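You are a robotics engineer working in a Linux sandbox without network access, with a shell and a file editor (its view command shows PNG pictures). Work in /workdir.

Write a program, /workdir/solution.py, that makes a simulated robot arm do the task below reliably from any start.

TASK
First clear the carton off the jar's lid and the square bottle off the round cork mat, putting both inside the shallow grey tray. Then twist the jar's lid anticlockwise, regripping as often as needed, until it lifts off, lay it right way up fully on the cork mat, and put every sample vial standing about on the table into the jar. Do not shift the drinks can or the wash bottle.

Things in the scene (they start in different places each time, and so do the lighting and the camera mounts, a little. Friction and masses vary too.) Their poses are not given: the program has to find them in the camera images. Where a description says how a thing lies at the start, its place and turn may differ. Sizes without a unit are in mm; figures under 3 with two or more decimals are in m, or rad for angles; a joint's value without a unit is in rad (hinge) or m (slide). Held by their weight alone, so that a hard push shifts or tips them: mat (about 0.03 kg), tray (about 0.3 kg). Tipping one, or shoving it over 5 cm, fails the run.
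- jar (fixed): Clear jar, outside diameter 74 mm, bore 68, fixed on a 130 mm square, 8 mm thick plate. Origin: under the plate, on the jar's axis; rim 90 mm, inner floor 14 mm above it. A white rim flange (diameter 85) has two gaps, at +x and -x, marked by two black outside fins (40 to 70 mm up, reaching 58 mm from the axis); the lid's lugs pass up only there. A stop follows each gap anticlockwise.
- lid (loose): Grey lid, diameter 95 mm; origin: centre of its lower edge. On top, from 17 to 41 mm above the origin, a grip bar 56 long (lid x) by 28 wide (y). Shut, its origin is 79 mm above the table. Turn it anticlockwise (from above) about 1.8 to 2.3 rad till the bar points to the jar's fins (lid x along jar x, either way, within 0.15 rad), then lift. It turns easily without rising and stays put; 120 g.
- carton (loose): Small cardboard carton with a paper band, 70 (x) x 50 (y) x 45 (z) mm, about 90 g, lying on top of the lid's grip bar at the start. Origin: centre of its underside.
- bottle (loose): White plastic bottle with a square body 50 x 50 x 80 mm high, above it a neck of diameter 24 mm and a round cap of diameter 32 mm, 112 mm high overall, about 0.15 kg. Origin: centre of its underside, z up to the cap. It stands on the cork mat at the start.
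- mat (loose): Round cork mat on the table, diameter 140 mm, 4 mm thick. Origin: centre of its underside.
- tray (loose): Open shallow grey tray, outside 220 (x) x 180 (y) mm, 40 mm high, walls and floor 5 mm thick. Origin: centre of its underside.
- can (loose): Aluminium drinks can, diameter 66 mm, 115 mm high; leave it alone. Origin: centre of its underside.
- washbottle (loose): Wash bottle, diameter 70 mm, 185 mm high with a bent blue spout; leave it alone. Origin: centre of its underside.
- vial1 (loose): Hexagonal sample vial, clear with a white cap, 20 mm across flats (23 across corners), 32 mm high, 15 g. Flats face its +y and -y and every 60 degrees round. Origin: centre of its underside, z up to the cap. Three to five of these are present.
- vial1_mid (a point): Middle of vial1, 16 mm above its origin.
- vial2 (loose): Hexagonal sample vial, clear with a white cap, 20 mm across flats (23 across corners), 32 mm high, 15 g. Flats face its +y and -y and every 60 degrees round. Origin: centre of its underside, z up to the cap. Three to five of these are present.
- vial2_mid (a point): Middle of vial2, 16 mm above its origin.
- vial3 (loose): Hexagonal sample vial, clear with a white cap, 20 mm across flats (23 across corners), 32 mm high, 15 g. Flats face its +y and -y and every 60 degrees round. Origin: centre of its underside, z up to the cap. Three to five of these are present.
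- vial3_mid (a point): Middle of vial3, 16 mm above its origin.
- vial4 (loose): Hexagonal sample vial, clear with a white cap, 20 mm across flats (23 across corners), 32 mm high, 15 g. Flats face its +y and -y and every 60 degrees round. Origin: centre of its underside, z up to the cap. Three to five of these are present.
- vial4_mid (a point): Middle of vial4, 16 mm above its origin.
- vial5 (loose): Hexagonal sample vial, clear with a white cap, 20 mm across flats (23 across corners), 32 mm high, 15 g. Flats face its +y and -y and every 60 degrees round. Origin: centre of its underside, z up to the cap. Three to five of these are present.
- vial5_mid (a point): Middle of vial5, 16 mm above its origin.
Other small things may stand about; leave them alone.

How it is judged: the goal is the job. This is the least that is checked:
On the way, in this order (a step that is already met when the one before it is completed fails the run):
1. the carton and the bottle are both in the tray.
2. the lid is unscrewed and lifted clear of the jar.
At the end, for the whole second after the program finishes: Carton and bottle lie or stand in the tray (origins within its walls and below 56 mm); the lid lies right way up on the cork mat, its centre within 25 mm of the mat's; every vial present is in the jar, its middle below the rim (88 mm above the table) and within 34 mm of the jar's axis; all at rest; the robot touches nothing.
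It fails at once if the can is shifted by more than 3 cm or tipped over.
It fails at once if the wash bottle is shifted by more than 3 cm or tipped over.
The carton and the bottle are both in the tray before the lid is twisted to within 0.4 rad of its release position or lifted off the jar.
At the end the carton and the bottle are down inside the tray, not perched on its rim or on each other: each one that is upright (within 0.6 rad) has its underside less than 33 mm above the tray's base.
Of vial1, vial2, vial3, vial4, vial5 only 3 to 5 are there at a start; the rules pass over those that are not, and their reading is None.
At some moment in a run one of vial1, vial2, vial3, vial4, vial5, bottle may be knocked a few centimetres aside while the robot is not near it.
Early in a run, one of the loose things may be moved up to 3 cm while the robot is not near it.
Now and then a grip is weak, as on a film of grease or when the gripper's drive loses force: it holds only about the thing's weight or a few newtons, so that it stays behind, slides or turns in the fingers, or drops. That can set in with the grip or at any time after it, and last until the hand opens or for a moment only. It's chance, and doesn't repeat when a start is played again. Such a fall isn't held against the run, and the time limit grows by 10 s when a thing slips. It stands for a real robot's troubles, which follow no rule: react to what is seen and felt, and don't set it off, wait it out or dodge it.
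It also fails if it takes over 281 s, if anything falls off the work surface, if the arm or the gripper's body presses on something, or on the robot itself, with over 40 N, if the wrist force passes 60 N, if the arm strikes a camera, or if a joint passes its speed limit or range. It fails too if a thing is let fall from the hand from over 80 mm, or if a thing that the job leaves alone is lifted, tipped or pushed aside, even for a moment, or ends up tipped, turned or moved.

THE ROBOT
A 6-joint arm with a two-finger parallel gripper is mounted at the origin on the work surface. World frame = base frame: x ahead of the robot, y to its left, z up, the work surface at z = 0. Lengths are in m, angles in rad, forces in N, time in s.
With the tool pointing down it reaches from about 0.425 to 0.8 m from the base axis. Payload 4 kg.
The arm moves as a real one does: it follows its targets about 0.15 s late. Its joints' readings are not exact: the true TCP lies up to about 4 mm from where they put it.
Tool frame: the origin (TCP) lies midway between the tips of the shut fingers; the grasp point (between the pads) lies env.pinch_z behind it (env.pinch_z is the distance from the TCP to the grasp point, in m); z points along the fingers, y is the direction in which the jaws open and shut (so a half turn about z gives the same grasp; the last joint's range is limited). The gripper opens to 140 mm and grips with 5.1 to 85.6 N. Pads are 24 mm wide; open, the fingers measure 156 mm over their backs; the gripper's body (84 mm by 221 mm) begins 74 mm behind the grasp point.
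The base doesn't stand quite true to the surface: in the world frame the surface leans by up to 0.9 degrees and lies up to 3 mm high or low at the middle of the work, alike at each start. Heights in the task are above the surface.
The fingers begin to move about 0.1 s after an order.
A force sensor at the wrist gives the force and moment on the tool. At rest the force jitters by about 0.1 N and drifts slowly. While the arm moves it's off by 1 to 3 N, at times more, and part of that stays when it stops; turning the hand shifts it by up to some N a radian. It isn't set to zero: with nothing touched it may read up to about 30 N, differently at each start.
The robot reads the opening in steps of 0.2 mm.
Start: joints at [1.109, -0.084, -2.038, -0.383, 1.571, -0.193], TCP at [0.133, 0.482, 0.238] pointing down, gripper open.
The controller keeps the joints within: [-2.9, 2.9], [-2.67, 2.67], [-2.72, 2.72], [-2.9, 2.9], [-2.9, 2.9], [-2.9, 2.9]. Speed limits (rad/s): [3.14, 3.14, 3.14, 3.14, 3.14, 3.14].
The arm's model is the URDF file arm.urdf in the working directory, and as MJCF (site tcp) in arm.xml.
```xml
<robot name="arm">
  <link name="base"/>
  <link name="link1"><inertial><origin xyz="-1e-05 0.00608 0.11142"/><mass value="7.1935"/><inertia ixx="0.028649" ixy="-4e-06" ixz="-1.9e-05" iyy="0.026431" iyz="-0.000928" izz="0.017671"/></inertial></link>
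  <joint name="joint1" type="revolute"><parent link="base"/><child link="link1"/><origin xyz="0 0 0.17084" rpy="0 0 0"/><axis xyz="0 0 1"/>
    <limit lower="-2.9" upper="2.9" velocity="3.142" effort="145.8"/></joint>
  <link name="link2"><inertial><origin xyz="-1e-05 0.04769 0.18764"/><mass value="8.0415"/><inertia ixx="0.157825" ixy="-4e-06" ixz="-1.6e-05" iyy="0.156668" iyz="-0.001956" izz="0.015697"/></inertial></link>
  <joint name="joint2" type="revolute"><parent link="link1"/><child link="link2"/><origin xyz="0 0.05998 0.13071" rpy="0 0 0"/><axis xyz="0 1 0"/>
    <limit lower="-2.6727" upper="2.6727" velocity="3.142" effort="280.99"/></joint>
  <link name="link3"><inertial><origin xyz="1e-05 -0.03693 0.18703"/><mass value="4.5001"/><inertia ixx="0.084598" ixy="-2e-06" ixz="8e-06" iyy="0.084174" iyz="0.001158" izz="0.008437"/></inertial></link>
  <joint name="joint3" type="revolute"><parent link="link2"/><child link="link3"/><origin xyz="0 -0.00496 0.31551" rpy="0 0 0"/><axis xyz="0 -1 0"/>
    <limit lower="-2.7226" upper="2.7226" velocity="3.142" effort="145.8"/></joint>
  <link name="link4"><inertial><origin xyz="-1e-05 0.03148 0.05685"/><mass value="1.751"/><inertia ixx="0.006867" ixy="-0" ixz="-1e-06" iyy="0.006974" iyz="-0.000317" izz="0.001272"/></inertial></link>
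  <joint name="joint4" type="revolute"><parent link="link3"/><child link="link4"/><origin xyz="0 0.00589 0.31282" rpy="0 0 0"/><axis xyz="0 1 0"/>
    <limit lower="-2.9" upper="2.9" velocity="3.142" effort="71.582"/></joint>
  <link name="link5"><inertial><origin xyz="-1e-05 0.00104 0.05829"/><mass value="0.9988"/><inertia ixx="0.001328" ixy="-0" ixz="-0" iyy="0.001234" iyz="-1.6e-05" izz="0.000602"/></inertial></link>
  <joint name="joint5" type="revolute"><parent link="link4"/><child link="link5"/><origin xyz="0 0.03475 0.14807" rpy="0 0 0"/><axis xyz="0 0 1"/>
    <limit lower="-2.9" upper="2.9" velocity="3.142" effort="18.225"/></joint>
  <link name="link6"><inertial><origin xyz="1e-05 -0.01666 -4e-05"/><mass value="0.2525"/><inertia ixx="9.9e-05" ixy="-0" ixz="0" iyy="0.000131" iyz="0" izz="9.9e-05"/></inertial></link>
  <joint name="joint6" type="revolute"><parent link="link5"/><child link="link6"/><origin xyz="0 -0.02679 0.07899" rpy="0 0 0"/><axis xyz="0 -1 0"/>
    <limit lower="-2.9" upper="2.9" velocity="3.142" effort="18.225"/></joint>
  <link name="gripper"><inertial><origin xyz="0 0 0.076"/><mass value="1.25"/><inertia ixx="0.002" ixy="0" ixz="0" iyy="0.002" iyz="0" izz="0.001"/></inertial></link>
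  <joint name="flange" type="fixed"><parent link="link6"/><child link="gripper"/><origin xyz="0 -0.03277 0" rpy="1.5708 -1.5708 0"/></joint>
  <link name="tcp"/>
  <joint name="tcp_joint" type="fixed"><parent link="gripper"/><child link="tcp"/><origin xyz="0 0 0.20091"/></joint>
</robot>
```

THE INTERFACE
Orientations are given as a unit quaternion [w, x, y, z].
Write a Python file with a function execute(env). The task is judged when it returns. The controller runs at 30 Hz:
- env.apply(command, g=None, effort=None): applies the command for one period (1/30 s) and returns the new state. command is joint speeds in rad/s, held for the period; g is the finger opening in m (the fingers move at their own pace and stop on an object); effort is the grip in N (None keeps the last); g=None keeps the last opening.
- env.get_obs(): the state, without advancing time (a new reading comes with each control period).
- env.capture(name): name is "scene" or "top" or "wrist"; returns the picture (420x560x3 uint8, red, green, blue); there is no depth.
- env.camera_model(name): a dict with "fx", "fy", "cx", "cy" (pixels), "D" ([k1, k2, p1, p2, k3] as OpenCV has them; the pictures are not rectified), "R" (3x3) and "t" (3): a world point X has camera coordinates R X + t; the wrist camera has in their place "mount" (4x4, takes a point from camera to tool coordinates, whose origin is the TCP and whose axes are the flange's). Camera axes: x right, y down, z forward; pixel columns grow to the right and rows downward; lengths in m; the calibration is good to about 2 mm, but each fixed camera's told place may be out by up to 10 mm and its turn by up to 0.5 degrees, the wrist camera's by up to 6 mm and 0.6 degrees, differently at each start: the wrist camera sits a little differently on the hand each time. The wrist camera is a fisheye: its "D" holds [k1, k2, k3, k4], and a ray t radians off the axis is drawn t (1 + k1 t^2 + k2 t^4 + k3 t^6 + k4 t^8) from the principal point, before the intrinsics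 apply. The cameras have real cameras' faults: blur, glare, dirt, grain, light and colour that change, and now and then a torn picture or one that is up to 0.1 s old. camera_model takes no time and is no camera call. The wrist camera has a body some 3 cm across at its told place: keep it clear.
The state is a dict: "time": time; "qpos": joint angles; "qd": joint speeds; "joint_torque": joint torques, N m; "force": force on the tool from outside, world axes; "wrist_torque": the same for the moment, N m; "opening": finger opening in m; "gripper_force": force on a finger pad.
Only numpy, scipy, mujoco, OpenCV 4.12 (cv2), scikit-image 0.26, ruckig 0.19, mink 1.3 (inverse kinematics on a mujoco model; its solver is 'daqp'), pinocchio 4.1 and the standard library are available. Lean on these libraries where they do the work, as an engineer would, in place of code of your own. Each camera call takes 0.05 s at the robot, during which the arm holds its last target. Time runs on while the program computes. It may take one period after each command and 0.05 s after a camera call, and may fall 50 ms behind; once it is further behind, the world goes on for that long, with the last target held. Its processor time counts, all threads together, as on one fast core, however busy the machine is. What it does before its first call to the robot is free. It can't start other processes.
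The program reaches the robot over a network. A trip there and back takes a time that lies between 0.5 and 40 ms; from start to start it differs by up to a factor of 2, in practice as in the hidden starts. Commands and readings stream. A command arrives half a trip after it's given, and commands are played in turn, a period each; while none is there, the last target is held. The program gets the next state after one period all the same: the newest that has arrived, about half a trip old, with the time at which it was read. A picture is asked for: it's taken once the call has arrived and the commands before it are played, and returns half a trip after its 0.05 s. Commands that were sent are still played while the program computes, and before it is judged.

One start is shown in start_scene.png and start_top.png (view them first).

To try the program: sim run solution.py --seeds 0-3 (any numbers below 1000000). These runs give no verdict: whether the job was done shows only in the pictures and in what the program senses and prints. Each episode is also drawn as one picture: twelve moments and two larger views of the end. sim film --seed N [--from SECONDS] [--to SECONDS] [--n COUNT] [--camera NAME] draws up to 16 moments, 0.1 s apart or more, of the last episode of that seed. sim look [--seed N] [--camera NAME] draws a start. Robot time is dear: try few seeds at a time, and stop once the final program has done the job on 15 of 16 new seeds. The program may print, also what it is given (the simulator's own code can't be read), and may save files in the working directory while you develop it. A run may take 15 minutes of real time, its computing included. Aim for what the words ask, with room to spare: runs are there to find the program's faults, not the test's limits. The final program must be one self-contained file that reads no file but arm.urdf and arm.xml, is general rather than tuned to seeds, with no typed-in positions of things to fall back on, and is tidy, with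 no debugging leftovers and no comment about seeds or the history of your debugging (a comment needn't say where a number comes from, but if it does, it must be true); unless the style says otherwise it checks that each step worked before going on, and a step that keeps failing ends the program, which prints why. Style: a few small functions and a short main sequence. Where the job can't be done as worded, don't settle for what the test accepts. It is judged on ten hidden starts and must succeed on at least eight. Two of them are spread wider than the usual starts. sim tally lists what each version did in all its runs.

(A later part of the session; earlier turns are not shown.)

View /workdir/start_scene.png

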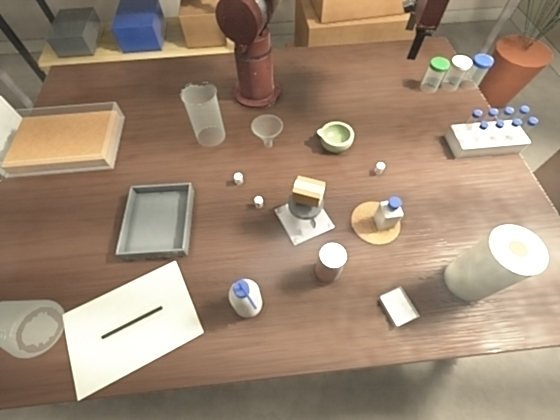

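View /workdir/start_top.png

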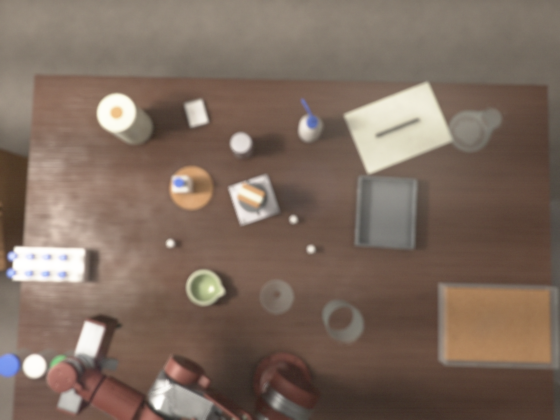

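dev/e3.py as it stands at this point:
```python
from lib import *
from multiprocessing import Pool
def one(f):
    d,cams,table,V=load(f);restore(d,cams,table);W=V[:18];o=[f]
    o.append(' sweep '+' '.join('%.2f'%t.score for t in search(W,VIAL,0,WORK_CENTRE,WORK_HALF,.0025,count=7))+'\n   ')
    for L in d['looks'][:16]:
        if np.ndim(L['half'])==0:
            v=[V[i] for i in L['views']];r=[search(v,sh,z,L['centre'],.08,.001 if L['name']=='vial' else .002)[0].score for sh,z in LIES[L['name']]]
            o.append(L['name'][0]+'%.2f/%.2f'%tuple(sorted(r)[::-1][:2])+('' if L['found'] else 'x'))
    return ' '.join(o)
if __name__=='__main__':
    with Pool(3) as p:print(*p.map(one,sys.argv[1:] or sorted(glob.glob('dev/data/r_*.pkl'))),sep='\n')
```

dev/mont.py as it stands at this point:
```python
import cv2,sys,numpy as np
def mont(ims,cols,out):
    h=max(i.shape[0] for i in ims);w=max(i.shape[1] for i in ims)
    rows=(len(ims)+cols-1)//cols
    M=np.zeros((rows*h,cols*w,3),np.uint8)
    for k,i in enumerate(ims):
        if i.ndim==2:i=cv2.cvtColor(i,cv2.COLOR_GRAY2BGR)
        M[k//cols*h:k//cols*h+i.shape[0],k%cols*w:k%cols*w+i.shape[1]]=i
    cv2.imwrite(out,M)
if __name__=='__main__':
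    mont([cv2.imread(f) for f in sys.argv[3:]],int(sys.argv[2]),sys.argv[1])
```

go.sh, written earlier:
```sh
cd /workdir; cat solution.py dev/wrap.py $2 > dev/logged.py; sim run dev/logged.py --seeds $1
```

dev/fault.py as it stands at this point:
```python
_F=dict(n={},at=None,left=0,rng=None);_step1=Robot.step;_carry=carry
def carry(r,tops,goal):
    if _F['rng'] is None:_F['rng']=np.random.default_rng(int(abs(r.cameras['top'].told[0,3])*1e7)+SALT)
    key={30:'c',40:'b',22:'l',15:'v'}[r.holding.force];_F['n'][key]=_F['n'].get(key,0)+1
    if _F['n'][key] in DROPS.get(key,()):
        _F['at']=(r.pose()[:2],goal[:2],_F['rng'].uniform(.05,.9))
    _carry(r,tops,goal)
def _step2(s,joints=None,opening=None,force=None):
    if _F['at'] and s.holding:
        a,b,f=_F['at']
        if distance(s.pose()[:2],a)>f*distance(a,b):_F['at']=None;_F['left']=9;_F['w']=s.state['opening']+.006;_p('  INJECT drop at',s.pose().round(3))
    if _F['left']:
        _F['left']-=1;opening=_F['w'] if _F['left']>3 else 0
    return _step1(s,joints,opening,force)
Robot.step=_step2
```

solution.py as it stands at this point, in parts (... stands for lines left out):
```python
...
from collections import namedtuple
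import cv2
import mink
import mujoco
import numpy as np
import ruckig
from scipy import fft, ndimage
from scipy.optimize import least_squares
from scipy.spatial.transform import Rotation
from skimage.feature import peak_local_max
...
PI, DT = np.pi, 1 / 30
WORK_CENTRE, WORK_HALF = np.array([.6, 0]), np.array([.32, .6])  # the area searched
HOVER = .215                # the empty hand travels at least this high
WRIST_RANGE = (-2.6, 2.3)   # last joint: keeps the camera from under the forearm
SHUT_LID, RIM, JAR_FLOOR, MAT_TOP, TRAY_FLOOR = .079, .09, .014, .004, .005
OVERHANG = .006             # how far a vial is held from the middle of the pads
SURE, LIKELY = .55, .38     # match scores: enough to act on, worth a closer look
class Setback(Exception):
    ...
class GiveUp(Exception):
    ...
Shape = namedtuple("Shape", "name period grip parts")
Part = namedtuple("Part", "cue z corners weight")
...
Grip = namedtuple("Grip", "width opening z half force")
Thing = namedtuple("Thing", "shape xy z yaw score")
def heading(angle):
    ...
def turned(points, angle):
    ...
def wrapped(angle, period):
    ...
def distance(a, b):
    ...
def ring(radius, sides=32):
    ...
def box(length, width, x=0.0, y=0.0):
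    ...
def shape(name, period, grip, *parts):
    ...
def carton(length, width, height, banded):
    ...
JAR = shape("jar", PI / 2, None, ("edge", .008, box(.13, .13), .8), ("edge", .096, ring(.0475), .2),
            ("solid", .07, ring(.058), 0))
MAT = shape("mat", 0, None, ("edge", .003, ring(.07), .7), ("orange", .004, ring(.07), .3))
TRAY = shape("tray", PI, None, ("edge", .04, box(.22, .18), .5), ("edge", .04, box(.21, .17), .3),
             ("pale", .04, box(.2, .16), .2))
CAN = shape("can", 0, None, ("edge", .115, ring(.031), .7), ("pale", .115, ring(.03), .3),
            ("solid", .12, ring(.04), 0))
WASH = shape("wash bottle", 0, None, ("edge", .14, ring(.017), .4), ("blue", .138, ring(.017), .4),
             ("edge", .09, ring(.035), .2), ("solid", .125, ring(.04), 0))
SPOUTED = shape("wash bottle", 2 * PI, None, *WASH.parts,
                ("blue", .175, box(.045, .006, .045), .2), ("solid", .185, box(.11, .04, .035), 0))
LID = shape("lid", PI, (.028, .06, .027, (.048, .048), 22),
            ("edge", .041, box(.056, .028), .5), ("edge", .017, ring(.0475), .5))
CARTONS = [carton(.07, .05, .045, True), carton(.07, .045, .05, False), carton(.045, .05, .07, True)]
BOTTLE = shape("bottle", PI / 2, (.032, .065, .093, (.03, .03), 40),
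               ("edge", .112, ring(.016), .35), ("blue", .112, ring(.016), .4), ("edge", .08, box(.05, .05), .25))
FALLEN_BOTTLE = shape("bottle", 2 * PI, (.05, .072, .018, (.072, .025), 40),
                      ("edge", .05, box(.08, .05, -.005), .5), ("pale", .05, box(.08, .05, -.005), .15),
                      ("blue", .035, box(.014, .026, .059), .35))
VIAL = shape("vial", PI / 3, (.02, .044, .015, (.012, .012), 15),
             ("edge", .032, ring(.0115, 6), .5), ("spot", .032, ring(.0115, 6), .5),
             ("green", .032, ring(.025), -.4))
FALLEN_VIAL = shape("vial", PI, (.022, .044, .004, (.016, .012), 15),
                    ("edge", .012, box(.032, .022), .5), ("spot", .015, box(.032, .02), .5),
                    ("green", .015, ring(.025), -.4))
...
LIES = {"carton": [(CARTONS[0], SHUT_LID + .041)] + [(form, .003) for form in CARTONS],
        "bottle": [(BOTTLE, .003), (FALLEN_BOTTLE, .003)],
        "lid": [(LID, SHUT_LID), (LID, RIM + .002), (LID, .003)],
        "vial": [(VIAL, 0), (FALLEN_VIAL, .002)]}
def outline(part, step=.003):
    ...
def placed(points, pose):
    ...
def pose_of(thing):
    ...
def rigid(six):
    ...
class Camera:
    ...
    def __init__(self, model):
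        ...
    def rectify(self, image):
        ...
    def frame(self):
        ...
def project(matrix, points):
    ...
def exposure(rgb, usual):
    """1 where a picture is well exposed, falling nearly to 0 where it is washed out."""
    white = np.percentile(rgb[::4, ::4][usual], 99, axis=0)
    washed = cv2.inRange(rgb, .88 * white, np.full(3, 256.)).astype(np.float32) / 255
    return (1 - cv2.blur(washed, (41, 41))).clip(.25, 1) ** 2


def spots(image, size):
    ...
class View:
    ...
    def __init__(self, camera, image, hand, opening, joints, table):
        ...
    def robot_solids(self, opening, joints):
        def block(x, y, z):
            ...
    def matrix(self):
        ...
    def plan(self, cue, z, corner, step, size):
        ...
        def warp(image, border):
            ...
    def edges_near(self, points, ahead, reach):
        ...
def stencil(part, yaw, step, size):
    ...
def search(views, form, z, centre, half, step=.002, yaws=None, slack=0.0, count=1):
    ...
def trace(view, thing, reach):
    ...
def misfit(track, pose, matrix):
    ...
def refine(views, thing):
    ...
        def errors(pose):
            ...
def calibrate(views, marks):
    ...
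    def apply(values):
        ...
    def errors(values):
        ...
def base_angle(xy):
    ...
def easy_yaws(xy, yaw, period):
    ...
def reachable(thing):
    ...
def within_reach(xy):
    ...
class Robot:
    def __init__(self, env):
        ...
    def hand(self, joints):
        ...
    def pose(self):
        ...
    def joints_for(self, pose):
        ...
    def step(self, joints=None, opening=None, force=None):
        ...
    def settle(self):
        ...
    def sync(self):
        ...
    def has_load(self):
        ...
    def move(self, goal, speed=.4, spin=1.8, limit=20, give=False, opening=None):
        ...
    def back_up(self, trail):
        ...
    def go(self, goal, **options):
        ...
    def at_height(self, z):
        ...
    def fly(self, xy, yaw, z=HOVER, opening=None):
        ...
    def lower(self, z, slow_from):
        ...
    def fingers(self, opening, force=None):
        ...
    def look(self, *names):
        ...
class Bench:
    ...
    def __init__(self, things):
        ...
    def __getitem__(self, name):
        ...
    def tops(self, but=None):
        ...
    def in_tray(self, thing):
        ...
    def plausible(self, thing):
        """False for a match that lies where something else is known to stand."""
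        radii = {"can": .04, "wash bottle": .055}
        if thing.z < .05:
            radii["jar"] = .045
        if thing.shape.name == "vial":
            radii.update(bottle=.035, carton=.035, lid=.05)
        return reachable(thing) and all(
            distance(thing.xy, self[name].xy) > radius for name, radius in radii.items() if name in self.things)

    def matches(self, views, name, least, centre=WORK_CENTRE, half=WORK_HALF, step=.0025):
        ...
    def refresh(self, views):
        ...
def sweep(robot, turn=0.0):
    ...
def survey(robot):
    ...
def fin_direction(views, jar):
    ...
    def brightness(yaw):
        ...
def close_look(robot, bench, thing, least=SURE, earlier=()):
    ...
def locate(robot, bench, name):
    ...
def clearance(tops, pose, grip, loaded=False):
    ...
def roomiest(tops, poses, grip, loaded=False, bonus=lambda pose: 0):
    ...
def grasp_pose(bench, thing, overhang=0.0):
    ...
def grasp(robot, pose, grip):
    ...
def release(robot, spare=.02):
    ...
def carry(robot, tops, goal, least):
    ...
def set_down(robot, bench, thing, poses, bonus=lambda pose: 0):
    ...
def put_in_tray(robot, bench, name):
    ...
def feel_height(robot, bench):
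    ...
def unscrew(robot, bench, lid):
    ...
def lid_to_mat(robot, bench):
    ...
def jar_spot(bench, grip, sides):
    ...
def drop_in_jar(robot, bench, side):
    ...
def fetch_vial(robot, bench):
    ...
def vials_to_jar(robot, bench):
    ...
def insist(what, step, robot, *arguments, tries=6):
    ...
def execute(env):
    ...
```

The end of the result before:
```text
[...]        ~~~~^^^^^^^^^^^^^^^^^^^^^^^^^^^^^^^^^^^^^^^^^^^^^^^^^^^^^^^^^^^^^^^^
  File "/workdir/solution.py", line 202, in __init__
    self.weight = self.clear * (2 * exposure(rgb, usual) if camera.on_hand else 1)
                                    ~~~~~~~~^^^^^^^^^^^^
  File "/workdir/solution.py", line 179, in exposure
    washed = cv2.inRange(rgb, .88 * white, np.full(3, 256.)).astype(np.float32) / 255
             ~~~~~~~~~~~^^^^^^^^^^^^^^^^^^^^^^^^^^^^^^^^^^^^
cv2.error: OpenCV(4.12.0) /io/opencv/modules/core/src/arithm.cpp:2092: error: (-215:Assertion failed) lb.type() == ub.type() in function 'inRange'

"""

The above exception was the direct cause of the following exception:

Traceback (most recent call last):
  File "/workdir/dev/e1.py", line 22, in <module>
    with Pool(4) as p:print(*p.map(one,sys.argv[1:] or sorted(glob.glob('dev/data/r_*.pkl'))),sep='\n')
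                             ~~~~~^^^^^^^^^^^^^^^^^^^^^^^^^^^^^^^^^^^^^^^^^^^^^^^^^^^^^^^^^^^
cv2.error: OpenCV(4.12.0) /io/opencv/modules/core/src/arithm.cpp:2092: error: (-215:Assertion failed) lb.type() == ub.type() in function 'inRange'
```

```bash
cd /workdir; export OMP_NUM_THREADS=1 OPENBLAS_NUM_THREADS=1; sed -i 's/cv2.inRange(rgb, .88 \* white, np.full(3, 256.))/cv2.inRange(rgb, (.88 * white).tolist(), [256.] * 3)/; s/cv2.inRange(rgb, (.88 \* white).tolist(), \[256.\] \* 3)/cv2.inRange(rgb, tuple((.88 * white).tolist()), (256, 256, 256))/' solution.py; python dev/e3.py 2>&1 | tail -30;python dev/e1.py 2>&1| grep pkl
```

```text
dev/data/r_3605b.pkl  sweep 0.88 0.85 0.85 0.84 0.80 0.35 0.31
    c0.76/0.40 c0.67/0.53x c0.66/0.51x c0.67/0.53x c0.66/0.51x c0.67/0.53x c0.66/0.52x c0.66/0.51x c0.67/0.52x c0.67/0.52x
dev/data/r_3adf8.pkl  sweep 0.89 0.87 0.87 0.86 0.85 0.26 0.22
    c0.69/0.31 c0.71/0.50 b0.86/0.38 b0.92/0.49 l0.69/0.56 l0.81/0.40 v0.93/0.60 v0.91/0.58 v0.30/0.26x v0.89/0.59 v0.89/0.55 v0.91/0.54
dev/data/r_64200.pkl  sweep 0.92 0.88 0.88 0.83 0.57 0.33 0.29
    c0.71/0.36 c0.72/0.50 b0.81/0.42 b0.87/0.23 b0.87/0.47 b0.86/0.47 b0.85/0.36 l0.67/0.56 l0.82/0.30 l0.80/0.42 v0.94/0.53 v0.93/0.52 v0.94/0.51 v0.90/0.56 v0.71/0.39
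dev/data/r_65790.pkl  sweep 0.88 0.87 0.85 0.28 0.24 0.23 0.21
    c0.81/0.45 c0.83/0.58 b0.78/0.44 b0.90/0.48 l0.74/0.65 l0.76/0.60 l0.85/0.37 v0.93/0.57 v0.25/0.24x v0.91/0.55 v0.90/0.63 v0.41/0.40x v0.57/0.56x
dev/data/r_7e0e5.pkl  sweep 0.88 0.87 0.85 0.83 0.30 0.22 0.20
    c0.80/0.52 c0.74/0.46 c0.76/0.49 b0.82/0.42 b0.83/0.41 b0.85/0.46 l0.75/0.56 l0.88/0.29 l0.88/0.39 v0.93/0.58 v0.91/0.51 v0.92/0.59 v0.90/0.57 v0.81/0.66
dev/data/r_7e460.pkl  sweep 0.91 0.88 0.85 0.85 0.83 0.32 0.23
    c0.73/0.37 c0.76/0.56 b0.85/0.41 b0.86/0.61 l0.72/0.58 l0.71/0.59 l0.81/0.38 v0.94/0.60 v0.92/0.58 v0.92/0.59 v0.89/0.59 v0.86/0.57 v0.15/0.10x
dev/data/r_aaa87.pkl  sweep 0.89 0.89 0.88 0.38 0.35 0.23 0.22
    c0.73/0.36 c0.76/0.56 b0.84/0.33 b0.92/0.48 l0.73/0.62 l0.76/0.60 l0.87/0.46 v0.93/0.54 v0.93/0.50 v0.94/0.56
dev/data/r_b6dc2.pkl  sweep 0.86 0.86 0.81 0.24 0.21 0.21 0.20
    c0.72/0.37 c0.78/0.56 b0.86/0.37 b0.75/0.53 b0.90/0.35 l0.74/0.60 l0.89/0.28 l0.87/0.39 v0.92/0.59 v0.91/0.58 v0.89/0.66 v0.90/0.53 v0.23/0.22x v0.88/0.60
dev/data/r_cf029.pkl  sweep 0.84 0.84 0.84 0.20 0.18 0.17 0.17
    c0.80/0.43 c0.78/0.53 b0.86/0.38 b0.92/0.51 l0.78/0.58 l0.85/0.45 v0.90/0.55 v0.89/0.59 v0.87/0.60 v0.39/0.21x v0.15/0.08x v0.49/0.20x v0.14/0.08x
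dev/data/r_e0636.pkl  sweep 0.86 0.82 0.81 0.25 0.21 0.20 0.19
    c0.78/0.46 c0.60/0.48x c0.63/0.50x c0.61/0.49x c0.64/0.51x c0.60/0.48x c0.59/0.48x c0.64/0.52x c0.64/0.51x c0.59/0.48x
dev/data/r_3605b.pkl 0.72/0.45 0.84/0.48 0.89/0.57 [-0.0029 -0.0049 -0.0088] [ 0.0048  0.0047 -0.0019 -0.0049  0.0003  0.01  ] 2.8s 
dev/data/r_3adf8.pkl 0.67/0.41 0.80/0.42 0.82/0.57 [-0.0008 -0.0076 -0.0069] [-0.0008 -0.0019 -0.0013 -0.0017  0.0002  0.0046] 2.6s 
dev/data/r_64200.pkl 0.72/0.47 0.82/0.44 0.73/0.58 [-0.0039 -0.0085 -0.0128] [ 0.0001  0.0004 -0.004  -0.0018 -0.005   0.0116] 2.9s 
dev/data/r_65790.pkl 0.62/0.46 0.81/0.45 0.80/0.58 [-0.0028 -0.0066 -0.0099] [ 0.0001 -0.0031 -0.0039 -0.0006 -0.0061  0.0011] 2.7s 
dev/data/r_7e0e5.pkl 0.71/0.46 0.76/0.44 0.83/0.58 [-0.0005 -0.0066 -0.0095] [ 0.0001  0.0013 -0.0003  0.0024  0.0012  0.0062] 2.7s 
dev/data/r_7e460.pkl 0.67/0.51 0.77/0.44 0.83/0.60 [-0.0004 -0.0048 -0.0086] [ 0.0051  0.0016 -0.      0.0067  0.0015  0.0078] 2.6s 
dev/data/r_aaa87.pkl 0.67/0.45 0.67/0.44 0.83/0.52 [-0.0023 -0.0068 -0.0126] [ 0.0021  0.0034 -0.0015 -0.0002 -0.0105  0.0068] 2.9s 
dev/data/r_b6dc2.pkl 0.73/0.44 0.77/0.38 0.89/0.66 [-0.0051 -0.0101 -0.0093] [ 0.0013  0.0047 -0.0041  0.0056 -0.004   0.013 ] 2.8s 
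dev/data/r_cf029.pkl 0.73/0.50 0.81/0.44 0.82/0.54 [-0.0012 -0.0054 -0.0081] [ 0.0051  0.0009 -0.001   0.0059 -0.0029  0.0111] 2.5s 
dev/data/r_e0636.pkl 0.68/0.45 0.78/0.42 0.87/0.66 [-0.0008 -0.004  -0.0102] [-0.0003 -0.001  -0.0011  0.0042 -0.0001  0.0107] 2.5s
```

```bash
cd /workdir; sed -i 's/radii.update(bottle=.035, carton=.035, lid=.05)/radii.update(bottle=.045, carton=.05, lid=.05)/' solution.py; time sh dev/go.sh 0,24,15,17 | cut -c1-250 | grep -v "table \["
```

```text
seed 0: ran (134.04 s, 8.97 s of it while the program computed)
  peaks (forces smoothed over 0.04 s; joint_speed as a share of its limit): {'wrist_N': 10.98, 'joint_speed': 0.67}
  printed:
       [14.8] SWEEP 0 vial(0.580,0.115,0.000,0.15) 0.86; vial(0.522,0.302,0.000,0.15) 0.82; vial(0.477,0.258,0.000,0.15) 0.81
       [14.8] jar(0.661,-0.098,0.000,1.23) 0.73; mat(0.657,0.198,0.000,-0.03) 0.79; tray(0.526,-0.330,0.000,0.11) 0.83; can(0.805,0.133,0.000,-0.01) 0.97; wash bottle(0.802,-0.141,0.000,0.48) 0.88; carton/45(0.661,-0.100,0.120,0.39) 0.70; bottle(0.66
       [23.8] see 1 carton/45(0.661,-0.100,0.120,0.41) 0.78
       [27.7]   grasp [ 0.662 -0.1    0.141  0.385] open 0.0497 f 30.0
       [32.0]   release [ 0.476 -0.336  0.028  0.111] open 0.0497 f 30.0 th 0.0000
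       [35.8] see 2 carton/45(0.472,-0.334,0.003,0.14) 0.60
     35.8 s  done: put the carton in the tray
       [39.6] see 3 bottle(0.666,0.176,0.003,0.33) 0.73
       [43.6]   grasp [0.666 0.176 0.095 0.326] open 0.0312 f 40.0
       [49.5]   release [ 0.578 -0.35   0.098 -1.459] open 0.0312 f 40.0 th 0.0000
       [53.1] see 4 bottle(0.578,-0.350,0.003,0.08) 0.91
     53.1 s  done: put the bottle in the tray
     59.2 s  done: feel the lid's height
       [62.2] see 5 lid(0.659,-0.098,0.079,0.88) 0.70
       [68.1]   grasp [ 0.66  -0.099  0.106 -2.27 ] open 0.0278 f 22.0
       [77.0]   release [0.657 0.198 0.031 0.   ] open 0.0278 f 22.0 th -0.0013
       [80.9] see 6 lid(0.657,0.198,0.003,0.00) 0.74
     80.9 s  done: move the lid to the mat
       [84.0] see 7 vial(0.581,0.115,0.000,0.06) 0.88
       [88.5]   grasp [0.578 0.109 0.017 1.074] open 0.0197 f 15.0
       [94.3]   release [ 0.671 -0.103  0.052 -0.393] open 0.0197 f 15.0 th -0.0013
       [98.9] see 8 vial(0.477,0.257,0.000,0.17) 0.75; vial(0.455,0.315,0.000,0.52) 0.68
       [103.5]   grasp [0.483 0.258 0.016 0.167] open 0.0197 f 15.0
       [109.5]   release [ 0.651 -0.094  0.052 -0.393] open 0.0197 f 15.0 th -0.0013
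       [114.1] see 9 vial(0.454,0.314,0.000,0.52) 0.78
       [118.5]   grasp [0.449 0.311 0.016 0.508] open 0.0197 f 15.0
       [124.7]   release [ 0.671 -0.094  0.052  0.393] open 0.0197 f 15.0 th -0.0013
       [132.1] SWEEP 10 
    132.1 s  done: put the vials in the jar
    dev/data/r_e0636.pkl
seed 24: ran (159.57 s, 9.45 s of it while the program computed)
  peaks (forces smoothed over 0.04 s; joint_speed as a share of its limit): {'wrist_N': 13.86, 'joint_speed': 0.79}
  printed:
       [14.7] SWEEP 0 vial(0.530,0.032,0.000,0.15) 0.88; vial(0.470,-0.078,0.000,0.15) 0.85; vial(0.500,-0.020,0.000,0.90) 0.85; vial(0.578,0.345,0.000,0.90) 0.84; vial(0.475,0.360,0.000,0.90) 0.80
       [14.7] jar(0.692,0.022,0.000,1.49) 0.77; mat(0.531,0.198,0.000,-0.00) 0.84; tray(0.459,-0.220,0.000,0.13) 0.84; can(0.732,0.157,0.000,-0.01) 0.97; wash bottle(0.817,-0.097,0.000,0.09) 0.94; carton/45(0.689,0.020,0.120,0.76) 0.79; bottle(0.552,
       [23.2] see 1 carton/45(0.690,0.020,0.120,0.75) 0.76
       [27.2]   grasp [0.691 0.02  0.143 0.768] open 0.0497 f 30.0
       [31.6]   release [ 0.41  -0.226  0.028  0.131] open 0.0497 f 30.0 th 0.0000
       [35.3] see 2 carton/45(0.408,-0.224,0.003,0.14) 0.67
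     35.3 s  done: put the carton in the tray
       [38.9] see 3 bottle(0.552,0.199,0.003,1.16) 0.70
       [42.8]   grasp [ 0.552  0.2    0.095 -0.412] open 0.0312 f 40.0
       [47.7]   release [ 0.512 -0.238  0.098  0.131] open 0.0312 f 40.0 th 0.0000
       [51.3] see 4 bottle(0.510,-0.238,0.003,0.17) 0.67
     51.3 s  done: put the bottle in the tray
     56.6 s  done: feel the lid's height
       [59.5] see 5 lid(0.690,0.024,0.079,0.88) 0.63
       [65.5]   grasp [ 0.691  0.023  0.106 -2.276] open 0.0278 f 22.0
       [74.4]   release [0.531 0.198 0.031 0.   ] open 0.0278 f 22.0 th 0.0012
       [78.2] see 6 lid(0.533,0.198,0.003,0.00) 0.69
     78.2 s  done: move the lid to the mat
       [80.9] see 7 vial(0.500,-0.020,0.000,0.64) 0.84; vial(0.542,-0.029,0.000,0.06) 0.84
       [85.8]   grasp [ 0.495 -0.018  0.016 -0.405] open 0.0200 f 15.0
       [91.4]   release [ 0.703  0.022  0.052 -0.   ] open 0.0200 f 15.0 th 0.0012
       [95.4] see 8 vial(0.542,-0.029,0.000,0.99) 0.90; vial(0.470,-0.077,0.000,0.29) 0.84
       [99.8]   grasp [ 0.549 -0.03   0.017 -0.041] open 0.0197 f 15.0
       [105.2]   release [0.681 0.022 0.052 0.   ] open 0.0197 f 15.0 th 0.0012
       [109.2] see 9 vial(0.470,-0.077,0.000,0.29) 0.89
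       [113.6]   grasp [ 0.466 -0.073  0.017 -0.766] open 0.0197 f 15.0
       [119.0]   release [ 0.692  0.011  0.064 -1.571] open 0.0197 f 15.0 th 0.0012
       [123.9] see 10 vial(0.577,0.347,0.000,0.52) 0.80
       [128.6]   grasp [0.581 0.35  0.015 0.506] open 0.0197 f 15.0
       [135.0]   release [ 0.692  0.033  0.052 -1.571] open 0.0197 f 15.0 th 0.0012
       [140.0] see 11 vial(0.474,0.363,0.000,0.87) 0.75
       [144.2]   grasp [0.469 0.358 0.013 0.87 ] open 0.0200 f 15.0
       [150.1]   release [ 0.7    0.014  0.063 -0.785] open 0.0200 f 15.0 th 0.0012
       [157.7] SWEEP 12 
    157.7 s  done: put the vials in the jar
    dev/data/r_3605b.pkl
seed 15: ran (173.49 s, 10.32 s of it while the program computed)
  peaks (forces smoothed over 0.04 s; joint_speed as a share of its limit): {'wrist_N': 15.61, 'joint_speed': 0.75}
  printed:
       [14.8] SWEEP 0 vial(0.570,0.075,0.000,0.15) 0.91; vial(0.455,-0.037,0.000,0.15) 0.88; vial(0.455,0.275,0.000,0.90) 0.85; vial(0.455,0.015,0.000,0.90) 0.85; vial(0.395,0.240,0.000,0.90) 0.83
       [14.8] jar(0.595,-0.074,0.000,1.00) 0.69; mat(0.611,0.321,0.000,-0.01) 0.78; tray(0.451,-0.308,0.000,0.03) 0.84; can(0.787,0.131,0.000,-0.11) 0.99; wash bottle(0.781,-0.135,0.000,0.27) 0.96; carton/45(0.595,-0.076,0.120,0.83) 0.70; bottle(0.62
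       [23.6] see 1 carton/45(0.595,-0.076,0.120,0.82) 0.74
       [27.5]   grasp [ 0.596 -0.076  0.141  0.82 ] open 0.0497 f 30.0
       [31.8]   release [ 0.401 -0.309  0.029  0.028] open 0.0497 f 30.0 th 0.0000
       [35.6] see 2 carton/45(0.401,-0.309,0.003,0.00) 0.73
     35.6 s  done: put the carton in the tray
       [39.7] see 3 bottle(0.626,0.328,0.003,1.49) 0.85
       [43.8]   grasp [ 0.626  0.327  0.096 -0.06 ] open 0.0312 f 40.0
       [50.1]   release [ 0.501 -0.331  0.1    0.028] open 0.0312 f 40.0 th 0.0000
       [53.9] see 4 bottle(0.499,-0.331,0.003,0.08) 0.85; bottle/50(0.511,-0.363,0.003,3.16) 0.58
     53.9 s  done: put the bottle in the tray
     59.1 s  done: feel the lid's height
       [62.2] see 5 lid(0.595,-0.074,0.079,0.44) 0.69
       [66.2]   grasp [ 0.594 -0.074  0.106  0.469] open 0.0278 f 21.9
       [69.7]   release [ 0.593 -0.073  0.106  2.316] open 0.0278 f 22.0 th -0.0013
       [74.3] see 6 lid(0.597,-0.074,0.079,2.32) 0.69
       [79.2]   grasp [ 0.597 -0.073  0.106 -0.836] open 0.0278 f 21.9
       [86.0]   release [0.611 0.321 0.031 0.393] open 0.0278 f 21.9 th -0.0013
       [89.8] see 7 lid(0.611,0.321,0.003,0.38) 0.81
     89.8 s  done: move the lid to the mat
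       [93.0] see 8 vial(0.569,0.075,0.000,0.23) 0.93
       [97.4]   grasp [ 0.565  0.079  0.016 -0.792] open 0.0197 f 15.0
       [102.8]   release [ 0.605 -0.078  0.052 -0.393] open 0.0197 f 15.0 th -0.0013
       [106.8] see 9 vial(0.453,0.016,0.000,0.64) 0.92; vial(0.453,-0.038,0.000,0.12) 0.91
       [111.3]   grasp [ 0.456 -0.043  0.014 -0.95 ] open 0.0197 f 15.0
       [116.6]   release [ 0.585 -0.07   0.052 -0.393] open 0.0197 f 15.0 th -0.0013
       [120.5] see 10 vial(0.453,0.015,0.000,0.64) 0.92
       [124.9]   grasp [ 0.447  0.018  0.015 -0.414] open 0.0197 f 15.0
       [130.8]   release [ 0.599 -0.064  0.052  1.178] open 0.0197 f 15.0 th -0.0013
       [135.3] see 11 vial(0.453,0.276,0.000,0.76) 0.87; vial(0.458,0.203,0.000,0.64) 0.85
       [140.4]   grasp [0.457 0.28  0.013 0.755] open 0.0197 f 15.0
       [146.5]   release [ 0.591 -0.084  0.052  1.178] open 0.0197 f 15.0 th -0.0013
       [150.8] see 12 vial(0.457,0.204,0.000,0.64) 0.87
       [155.1]   grasp [0.453 0.199 0.014 0.647] open 0.0200 f 15.0
       [160.9]   release [ 0.605 -0.07   0.062  0.393] open 0.0200 f 15.0 th -0.0013
       [165.3] see 13 
       [171.5] SWEEP 14 
    171.5 s  done: put the vials in the jar
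    dev/data/r_7e460.pkl
seed 17: ran (156.22 s, 9.03 s of it while the program computed)
  peaks (forces smoothed over 0.04 s; joint_speed as a share of its limit): {'wrist_N': 11.82, 'joint_speed': 0.71}
  printed:
       [14.7] SWEEP 0 vial(0.448,0.022,0.000,0.90) 0.88; vial(0.455,-0.143,0.000,0.90) 0.88; vial(0.392,0.405,0.000,0.90) 0.87; vial(0.397,0.307,0.000,0.15) 0.87
       [14.7] jar(0.638,-0.102,0.000,1.06) 0.70; mat(0.538,0.309,0.000,0.00) 0.81; tray(0.394,-0.291,0.000,0.07) 0.86; can(0.794,0.130,0.000,-0.00) 0.98; wash bottle(0.765,-0.132,0.000,5.80) 0.84; carton/45(0.632,-0.100,0.120,0.76) 0.69; bottle(0.548
       [23.1] see 1 carton/45(0.632,-0.100,0.120,0.75) 0.77
       [27.0]   grasp [ 0.633 -0.099  0.14   0.765] open 0.0497 f 30.0
       [31.4]   release [ 0.344 -0.295  0.03   0.072] open 0.0497 f 30.0 th 0.0000
       [34.9] see 2 carton/45(0.342,-0.295,0.003,0.07) 0.75
     34.9 s  done: put the carton in the tray
       [39.0] see 3 bottle(0.550,0.307,0.003,1.16) 0.79
       [43.0]   grasp [ 0.549  0.308  0.093 -0.402] open 0.0312 f 39.9
       [48.4]   release [ 0.446 -0.313  0.102 -1.499] open 0.0312 f 39.9 th 0.0000
       [52.0] see 4 bottle(0.446,-0.311,0.003,0.08) 0.90
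     52.0 s  done: put the bottle in the tray
     58.0 s  done: feel the lid's height
       [61.0] see 5 lid(0.638,-0.100,0.079,0.63) 0.69
       [66.9]   grasp [ 0.637 -0.1    0.106 -2.493] open 0.0278 f 21.9
       [76.4]   release [0.538 0.309 0.029 0.393] open 0.0278 f 22.0 th -0.0038
       [80.2] see 6 lid(0.540,0.311,0.003,0.38) 0.82
     80.2 s  done: move the lid to the mat
       [83.0] see 7 vial(0.447,0.022,0.000,0.81) 0.94
       [87.5]   grasp [ 0.442  0.024  0.018 -0.218] open 0.0197 f 15.0
       [93.0]   release [ 0.648 -0.106  0.052 -0.393] open 0.0197 f 15.0 th -0.0038
       [97.0] see 8 vial(0.456,-0.145,0.000,0.06) 0.92
       [102.1]   grasp [ 0.459 -0.149  0.018 -1.009] open 0.0197 f 15.0
       [107.5]   release [ 0.627 -0.098  0.052 -0.393] open 0.0197 f 15.0 th -0.0038
       [112.2] see 9 vial(0.390,0.408,0.000,0.87) 0.90
       [116.6]   grasp [0.394 0.412 0.014 0.84 ] open 0.0197 f 15.0
    117.1 s  put the vials in the jar: it slipped from the fingers
       [120.6] see 10 vial(0.339,0.315,0.000,0.06) 0.92
       [125.3]   grasp [0.346 0.315 0.015 0.048] open 0.0197 f 15.0
       [131.5]   release [ 0.627 -0.106  0.052  0.393] open 0.0197 f 15.0 th -0.0038
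       [136.3] see 11 vial(0.389,0.407,0.000,0.81) 0.91
       [140.6]   grasp [0.385 0.403 0.014 0.827] open 0.0197 f 15.0
       [147.2]   release [ 0.649 -0.102  0.052  0.   ] open 0.0200 f 2.2 th -0.0038
       [154.3] SWEEP 12 
    154.3 s  done: put the vials in the jar
    dev/data/r_1921e.pkl
seed 0 drawn, picture: /workdir/pics/film_23_0.png
seed 15 drawn, picture: /workdir/pics/film_23_15.png
seed 17 drawn, picture: /workdir/pics/film_23_17.png
seed 24 drawn, picture: /workdir/pics/film_23_24.png
4 run

real	3m23.619s
user	0m0.040s
sys	0m0.000s
```

```bash
cd /workdir; python - <<'E'
import sys;sys.path.insert(0,'dev');from mont import *
ims=[cv2.imread(f'pics/film_23_{s}.png')[675:] for s in(0,15,17,24)]
mont([cv2.resize(i[100:350,780:1130],None,fx=2.2,fy=2.2,interpolation=2) for i in ims],2,'dev/a.png')
E
echo "SALT=5;DROPS=dict(v=[1,3],c=[1])" > dev/f1.py; sed 's/uniform(.05,.9)/uniform(.55,.9) if key=="v" else _F["rng"].uniform(.03,.3)/' dev/fault.py > dev/fault2.py; sh dev/go.sh 5,8,10,13 "dev/f1.py dev/fault2.py" | cut -c1-230 | grep -v "table \[\|jar(0"
```

View /workdir/dev/a.png

```text
seed 5: ran (27.77 s, 4.97 s of it while the program computed)
  peaks (forces smoothed over 0.04 s; joint_speed as a share of its limit): {'wrist_N': 2.54, 'joint_speed': 0.78}
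  printed:
       [14.7] SWEEP 0 vial(0.537,0.180,0.000,0.15) 0.87; vial(0.485,-0.040,0.000,0.15) 0.85; vial(0.340,0.307,0.000,0.90) 0.81
       [22.6] see 1 carton/45(0.542,0.077,0.120,0.61) 0.81
       [26.5]   grasp [0.543 0.077 0.141 0.608] open 0.0497 f 30.0
    Traceback (most recent call last):
      File "/workdir/dev/logged.py", line 910, in execute
        try:_execute(env)
            ~~~~~~~~^^^^^
      File "/workdir/dev/logged.py", line 867, in execute
        insist("put the carton in the tray", put_in_tray, robot, bench, "carton")
        ~~~~~~^^^^^^^^^^^^^^^^^^^^^^^^^^^^^^^^^^^^^^^^^^^^^^^^^^^^^^^^^^^^^^^^^^^
      File "/workdir/dev/logged.py", line 854, in insist
        if step(robot, *arguments):
           ~~~~^^^^^^^^^^^^^^^^^^^
      File "/workdir/dev/logged.py", line 755, in put_in_tray
        set_down(robot, bench, thing, poses, bonus=lambda pose: .03 * distance(pose[:2], bench["jar"].xy))
        ~~~~~~~~^^^^^^^^^^^^^^^^^^^^^^^^^^^^^^^^^^^^^^^^^^^^^^^^^^^^^^^^^^^^^^^^^^^^^^^^^^^^^^^^^^^^^^^^^^
      File "/workdir/dev/logged.py", line 734, in set_down
        carry(robot, tops, goal, thing.z + grip.z + .04)
        ~~~~~^^^^^^^^^^^^^^^^^^^^^^^^^^^^^^^^^^^^^^^^^^^
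    TypeError: carry() takes 3 positional arguments but 4 were given
    dev/data/r_ee40f.pkl
seed 8: ran (28.69 s, 5.63 s of it while the program computed)
  peaks (forces smoothed over 0.04 s; joint_speed as a share of its limit): {'wrist_N': 1.97, 'joint_speed': 0.78}
  printed:
       [14.7] SWEEP 0 vial(0.490,-0.095,0.000,0.90) 0.87; vial(0.552,0.128,0.000,0.90) 0.86; vial(0.530,0.353,0.000,0.15) 0.86
       [23.6] see 1 carton/45(0.556,-0.001,0.120,1.37) 0.78
       [27.4]   grasp [ 5.57e-01 -1.00e-03  1.40e-01  1.38e+00] open 0.0497 f 30.0
    Traceback (most recent call last):
      File "/workdir/dev/logged.py", line 910, in execute
        try:_execute(env)
            ~~~~~~~~^^^^^
      File "/workdir/dev/logged.py", line 867, in execute
        insist("put the carton in the tray", put_in_tray, robot, bench, "carton")
        ~~~~~~^^^^^^^^^^^^^^^^^^^^^^^^^^^^^^^^^^^^^^^^^^^^^^^^^^^^^^^^^^^^^^^^^^^
      File "/workdir/dev/logged.py", line 854, in insist
        if step(robot, *arguments):
           ~~~~^^^^^^^^^^^^^^^^^^^
      File "/workdir/dev/logged.py", line 755, in put_in_tray
        set_down(robot, bench, thing, poses, bonus=lambda pose: .03 * distance(pose[:2], bench["jar"].xy))
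        ~~~~~~~~^^^^^^^^^^^^^^^^^^^^^^^^^^^^^^^^^^^^^^^^^^^^^^^^^^^^^^^^^^^^^^^^^^^^^^^^^^^^^^^^^^^^^^^^^^
      File "/workdir/dev/logged.py", line 734, in set_down
        carry(robot, tops, goal, thing.z + grip.z + .04)
        ~~~~~^^^^^^^^^^^^^^^^^^^^^^^^^^^^^^^^^^^^^^^^^^^
    TypeError: carry() takes 3 positional arguments but 4 were given
    dev/data/r_f96f2.pkl
seed 10: ran (29.0 s, 5.96 s of it while the program computed)
  peaks (forces smoothed over 0.04 s; joint_speed as a share of its limit): {'wrist_N': 2.5, 'joint_speed': 0.64}
  printed:
       [14.8] SWEEP 0 vial(0.485,0.093,0.000,0.15) 0.88; vial(0.453,-0.042,0.000,0.90) 0.87; vial(0.568,0.430,0.000,0.90) 0.87; vial(0.352,0.290,0.000,0.90) 0.84
       [23.8] see 1 carton/45(0.651,-0.109,0.120,0.41) 0.74
       [27.7]   grasp [ 0.652 -0.108  0.14   0.434] open 0.0497 f 29.9
    Traceback (most recent call last):
      File "/workdir/dev/logged.py", line 910, in execute
        try:_execute(env)
            ~~~~~~~~^^^^^
      File "/workdir/dev/logged.py", line 867, in execute
        insist("put the carton in the tray", put_in_tray, robot, bench, "carton")
        ~~~~~~^^^^^^^^^^^^^^^^^^^^^^^^^^^^^^^^^^^^^^^^^^^^^^^^^^^^^^^^^^^^^^^^^^^
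      File "/workdir/dev/logged.py", line 854, in insist
        if step(robot, *arguments):
           ~~~~^^^^^^^^^^^^^^^^^^^
      File "/workdir/dev/logged.py", line 755, in put_in_tray
        set_down(robot, bench, thing, poses, bonus=lambda pose: .03 * distance(pose[:2], bench["jar"].xy))
        ~~~~~~~~^^^^^^^^^^^^^^^^^^^^^^^^^^^^^^^^^^^^^^^^^^^^^^^^^^^^^^^^^^^^^^^^^^^^^^^^^^^^^^^^^^^^^^^^^^
      File "/workdir/dev/logged.py", line 734, in set_down
        carry(robot, tops, goal, thing.z + grip.z + .04)
        ~~~~~^^^^^^^^^^^^^^^^^^^^^^^^^^^^^^^^^^^^^^^^^^^
    TypeError: carry() takes 3 positional arguments but 4 were given
    dev/data/r_9355a.pkl
seed 13: ran (28.35 s, 5.43 s of it while the program computed)
  peaks (forces smoothed over 0.04 s; joint_speed as a share of its limit): {'wrist_N': 2.54, 'joint_speed': 0.75}
  printed:
       [14.7] SWEEP 0 vial(0.555,0.142,0.000,0.15) 0.89; vial(0.462,-0.155,0.000,0.15) 0.85; vial(0.443,0.307,0.000,0.15) 0.85; vial(0.425,0.438,0.000,0.15) 0.81
       [23.1] see 1 carton/45(0.710,-0.029,0.120,0.68) 0.79
       [27.0]   grasp [ 0.71  -0.028  0.14   0.651] open 0.0497 f 30.0
    Traceback (most recent call last):
      File "/workdir/dev/logged.py", line 910, in execute
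        try:_execute(env)
            ~~~~~~~~^^^^^
      File "/workdir/dev/logged.py", line 867, in execute
        insist("put the carton in the tray", put_in_tray, robot, bench, "carton")
        ~~~~~~^^^^^^^^^^^^^^^^^^^^^^^^^^^^^^^^^^^^^^^^^^^^^^^^^^^^^^^^^^^^^^^^^^^
      File "/workdir/dev/logged.py", line 854, in insist
        if step(robot, *arguments):
           ~~~~^^^^^^^^^^^^^^^^^^^
      File "/workdir/dev/logged.py", line 755, in put_in_tray
        set_down(robot, bench, thing, poses, bonus=lambda pose: .03 * distance(pose[:2], bench["jar"].xy))
        ~~~~~~~~^^^^^^^^^^^^^^^^^^^^^^^^^^^^^^^^^^^^^^^^^^^^^^^^^^^^^^^^^^^^^^^^^^^^^^^^^^^^^^^^^^^^^^^^^^
      File "/workdir/dev/logged.py", line 734, in set_down
        carry(robot, tops, goal, thing.z + grip.z + .04)
        ~~~~~^^^^^^^^^^^^^^^^^^^^^^^^^^^^^^^^^^^^^^^^^^^
    TypeError: carry() takes 3 positional arguments but 4 were given
    dev/data/r_94131.pkl
seed 5 drawn, picture: /workdir/pics/film_27_5.png
seed 8 drawn, picture: /workdir/pics/film_27_8.png
seed 10 drawn, picture: /workdir/pics/film_27_10.png
seed 13 drawn, picture: /workdir/pics/film_27_13.png
4 run
```

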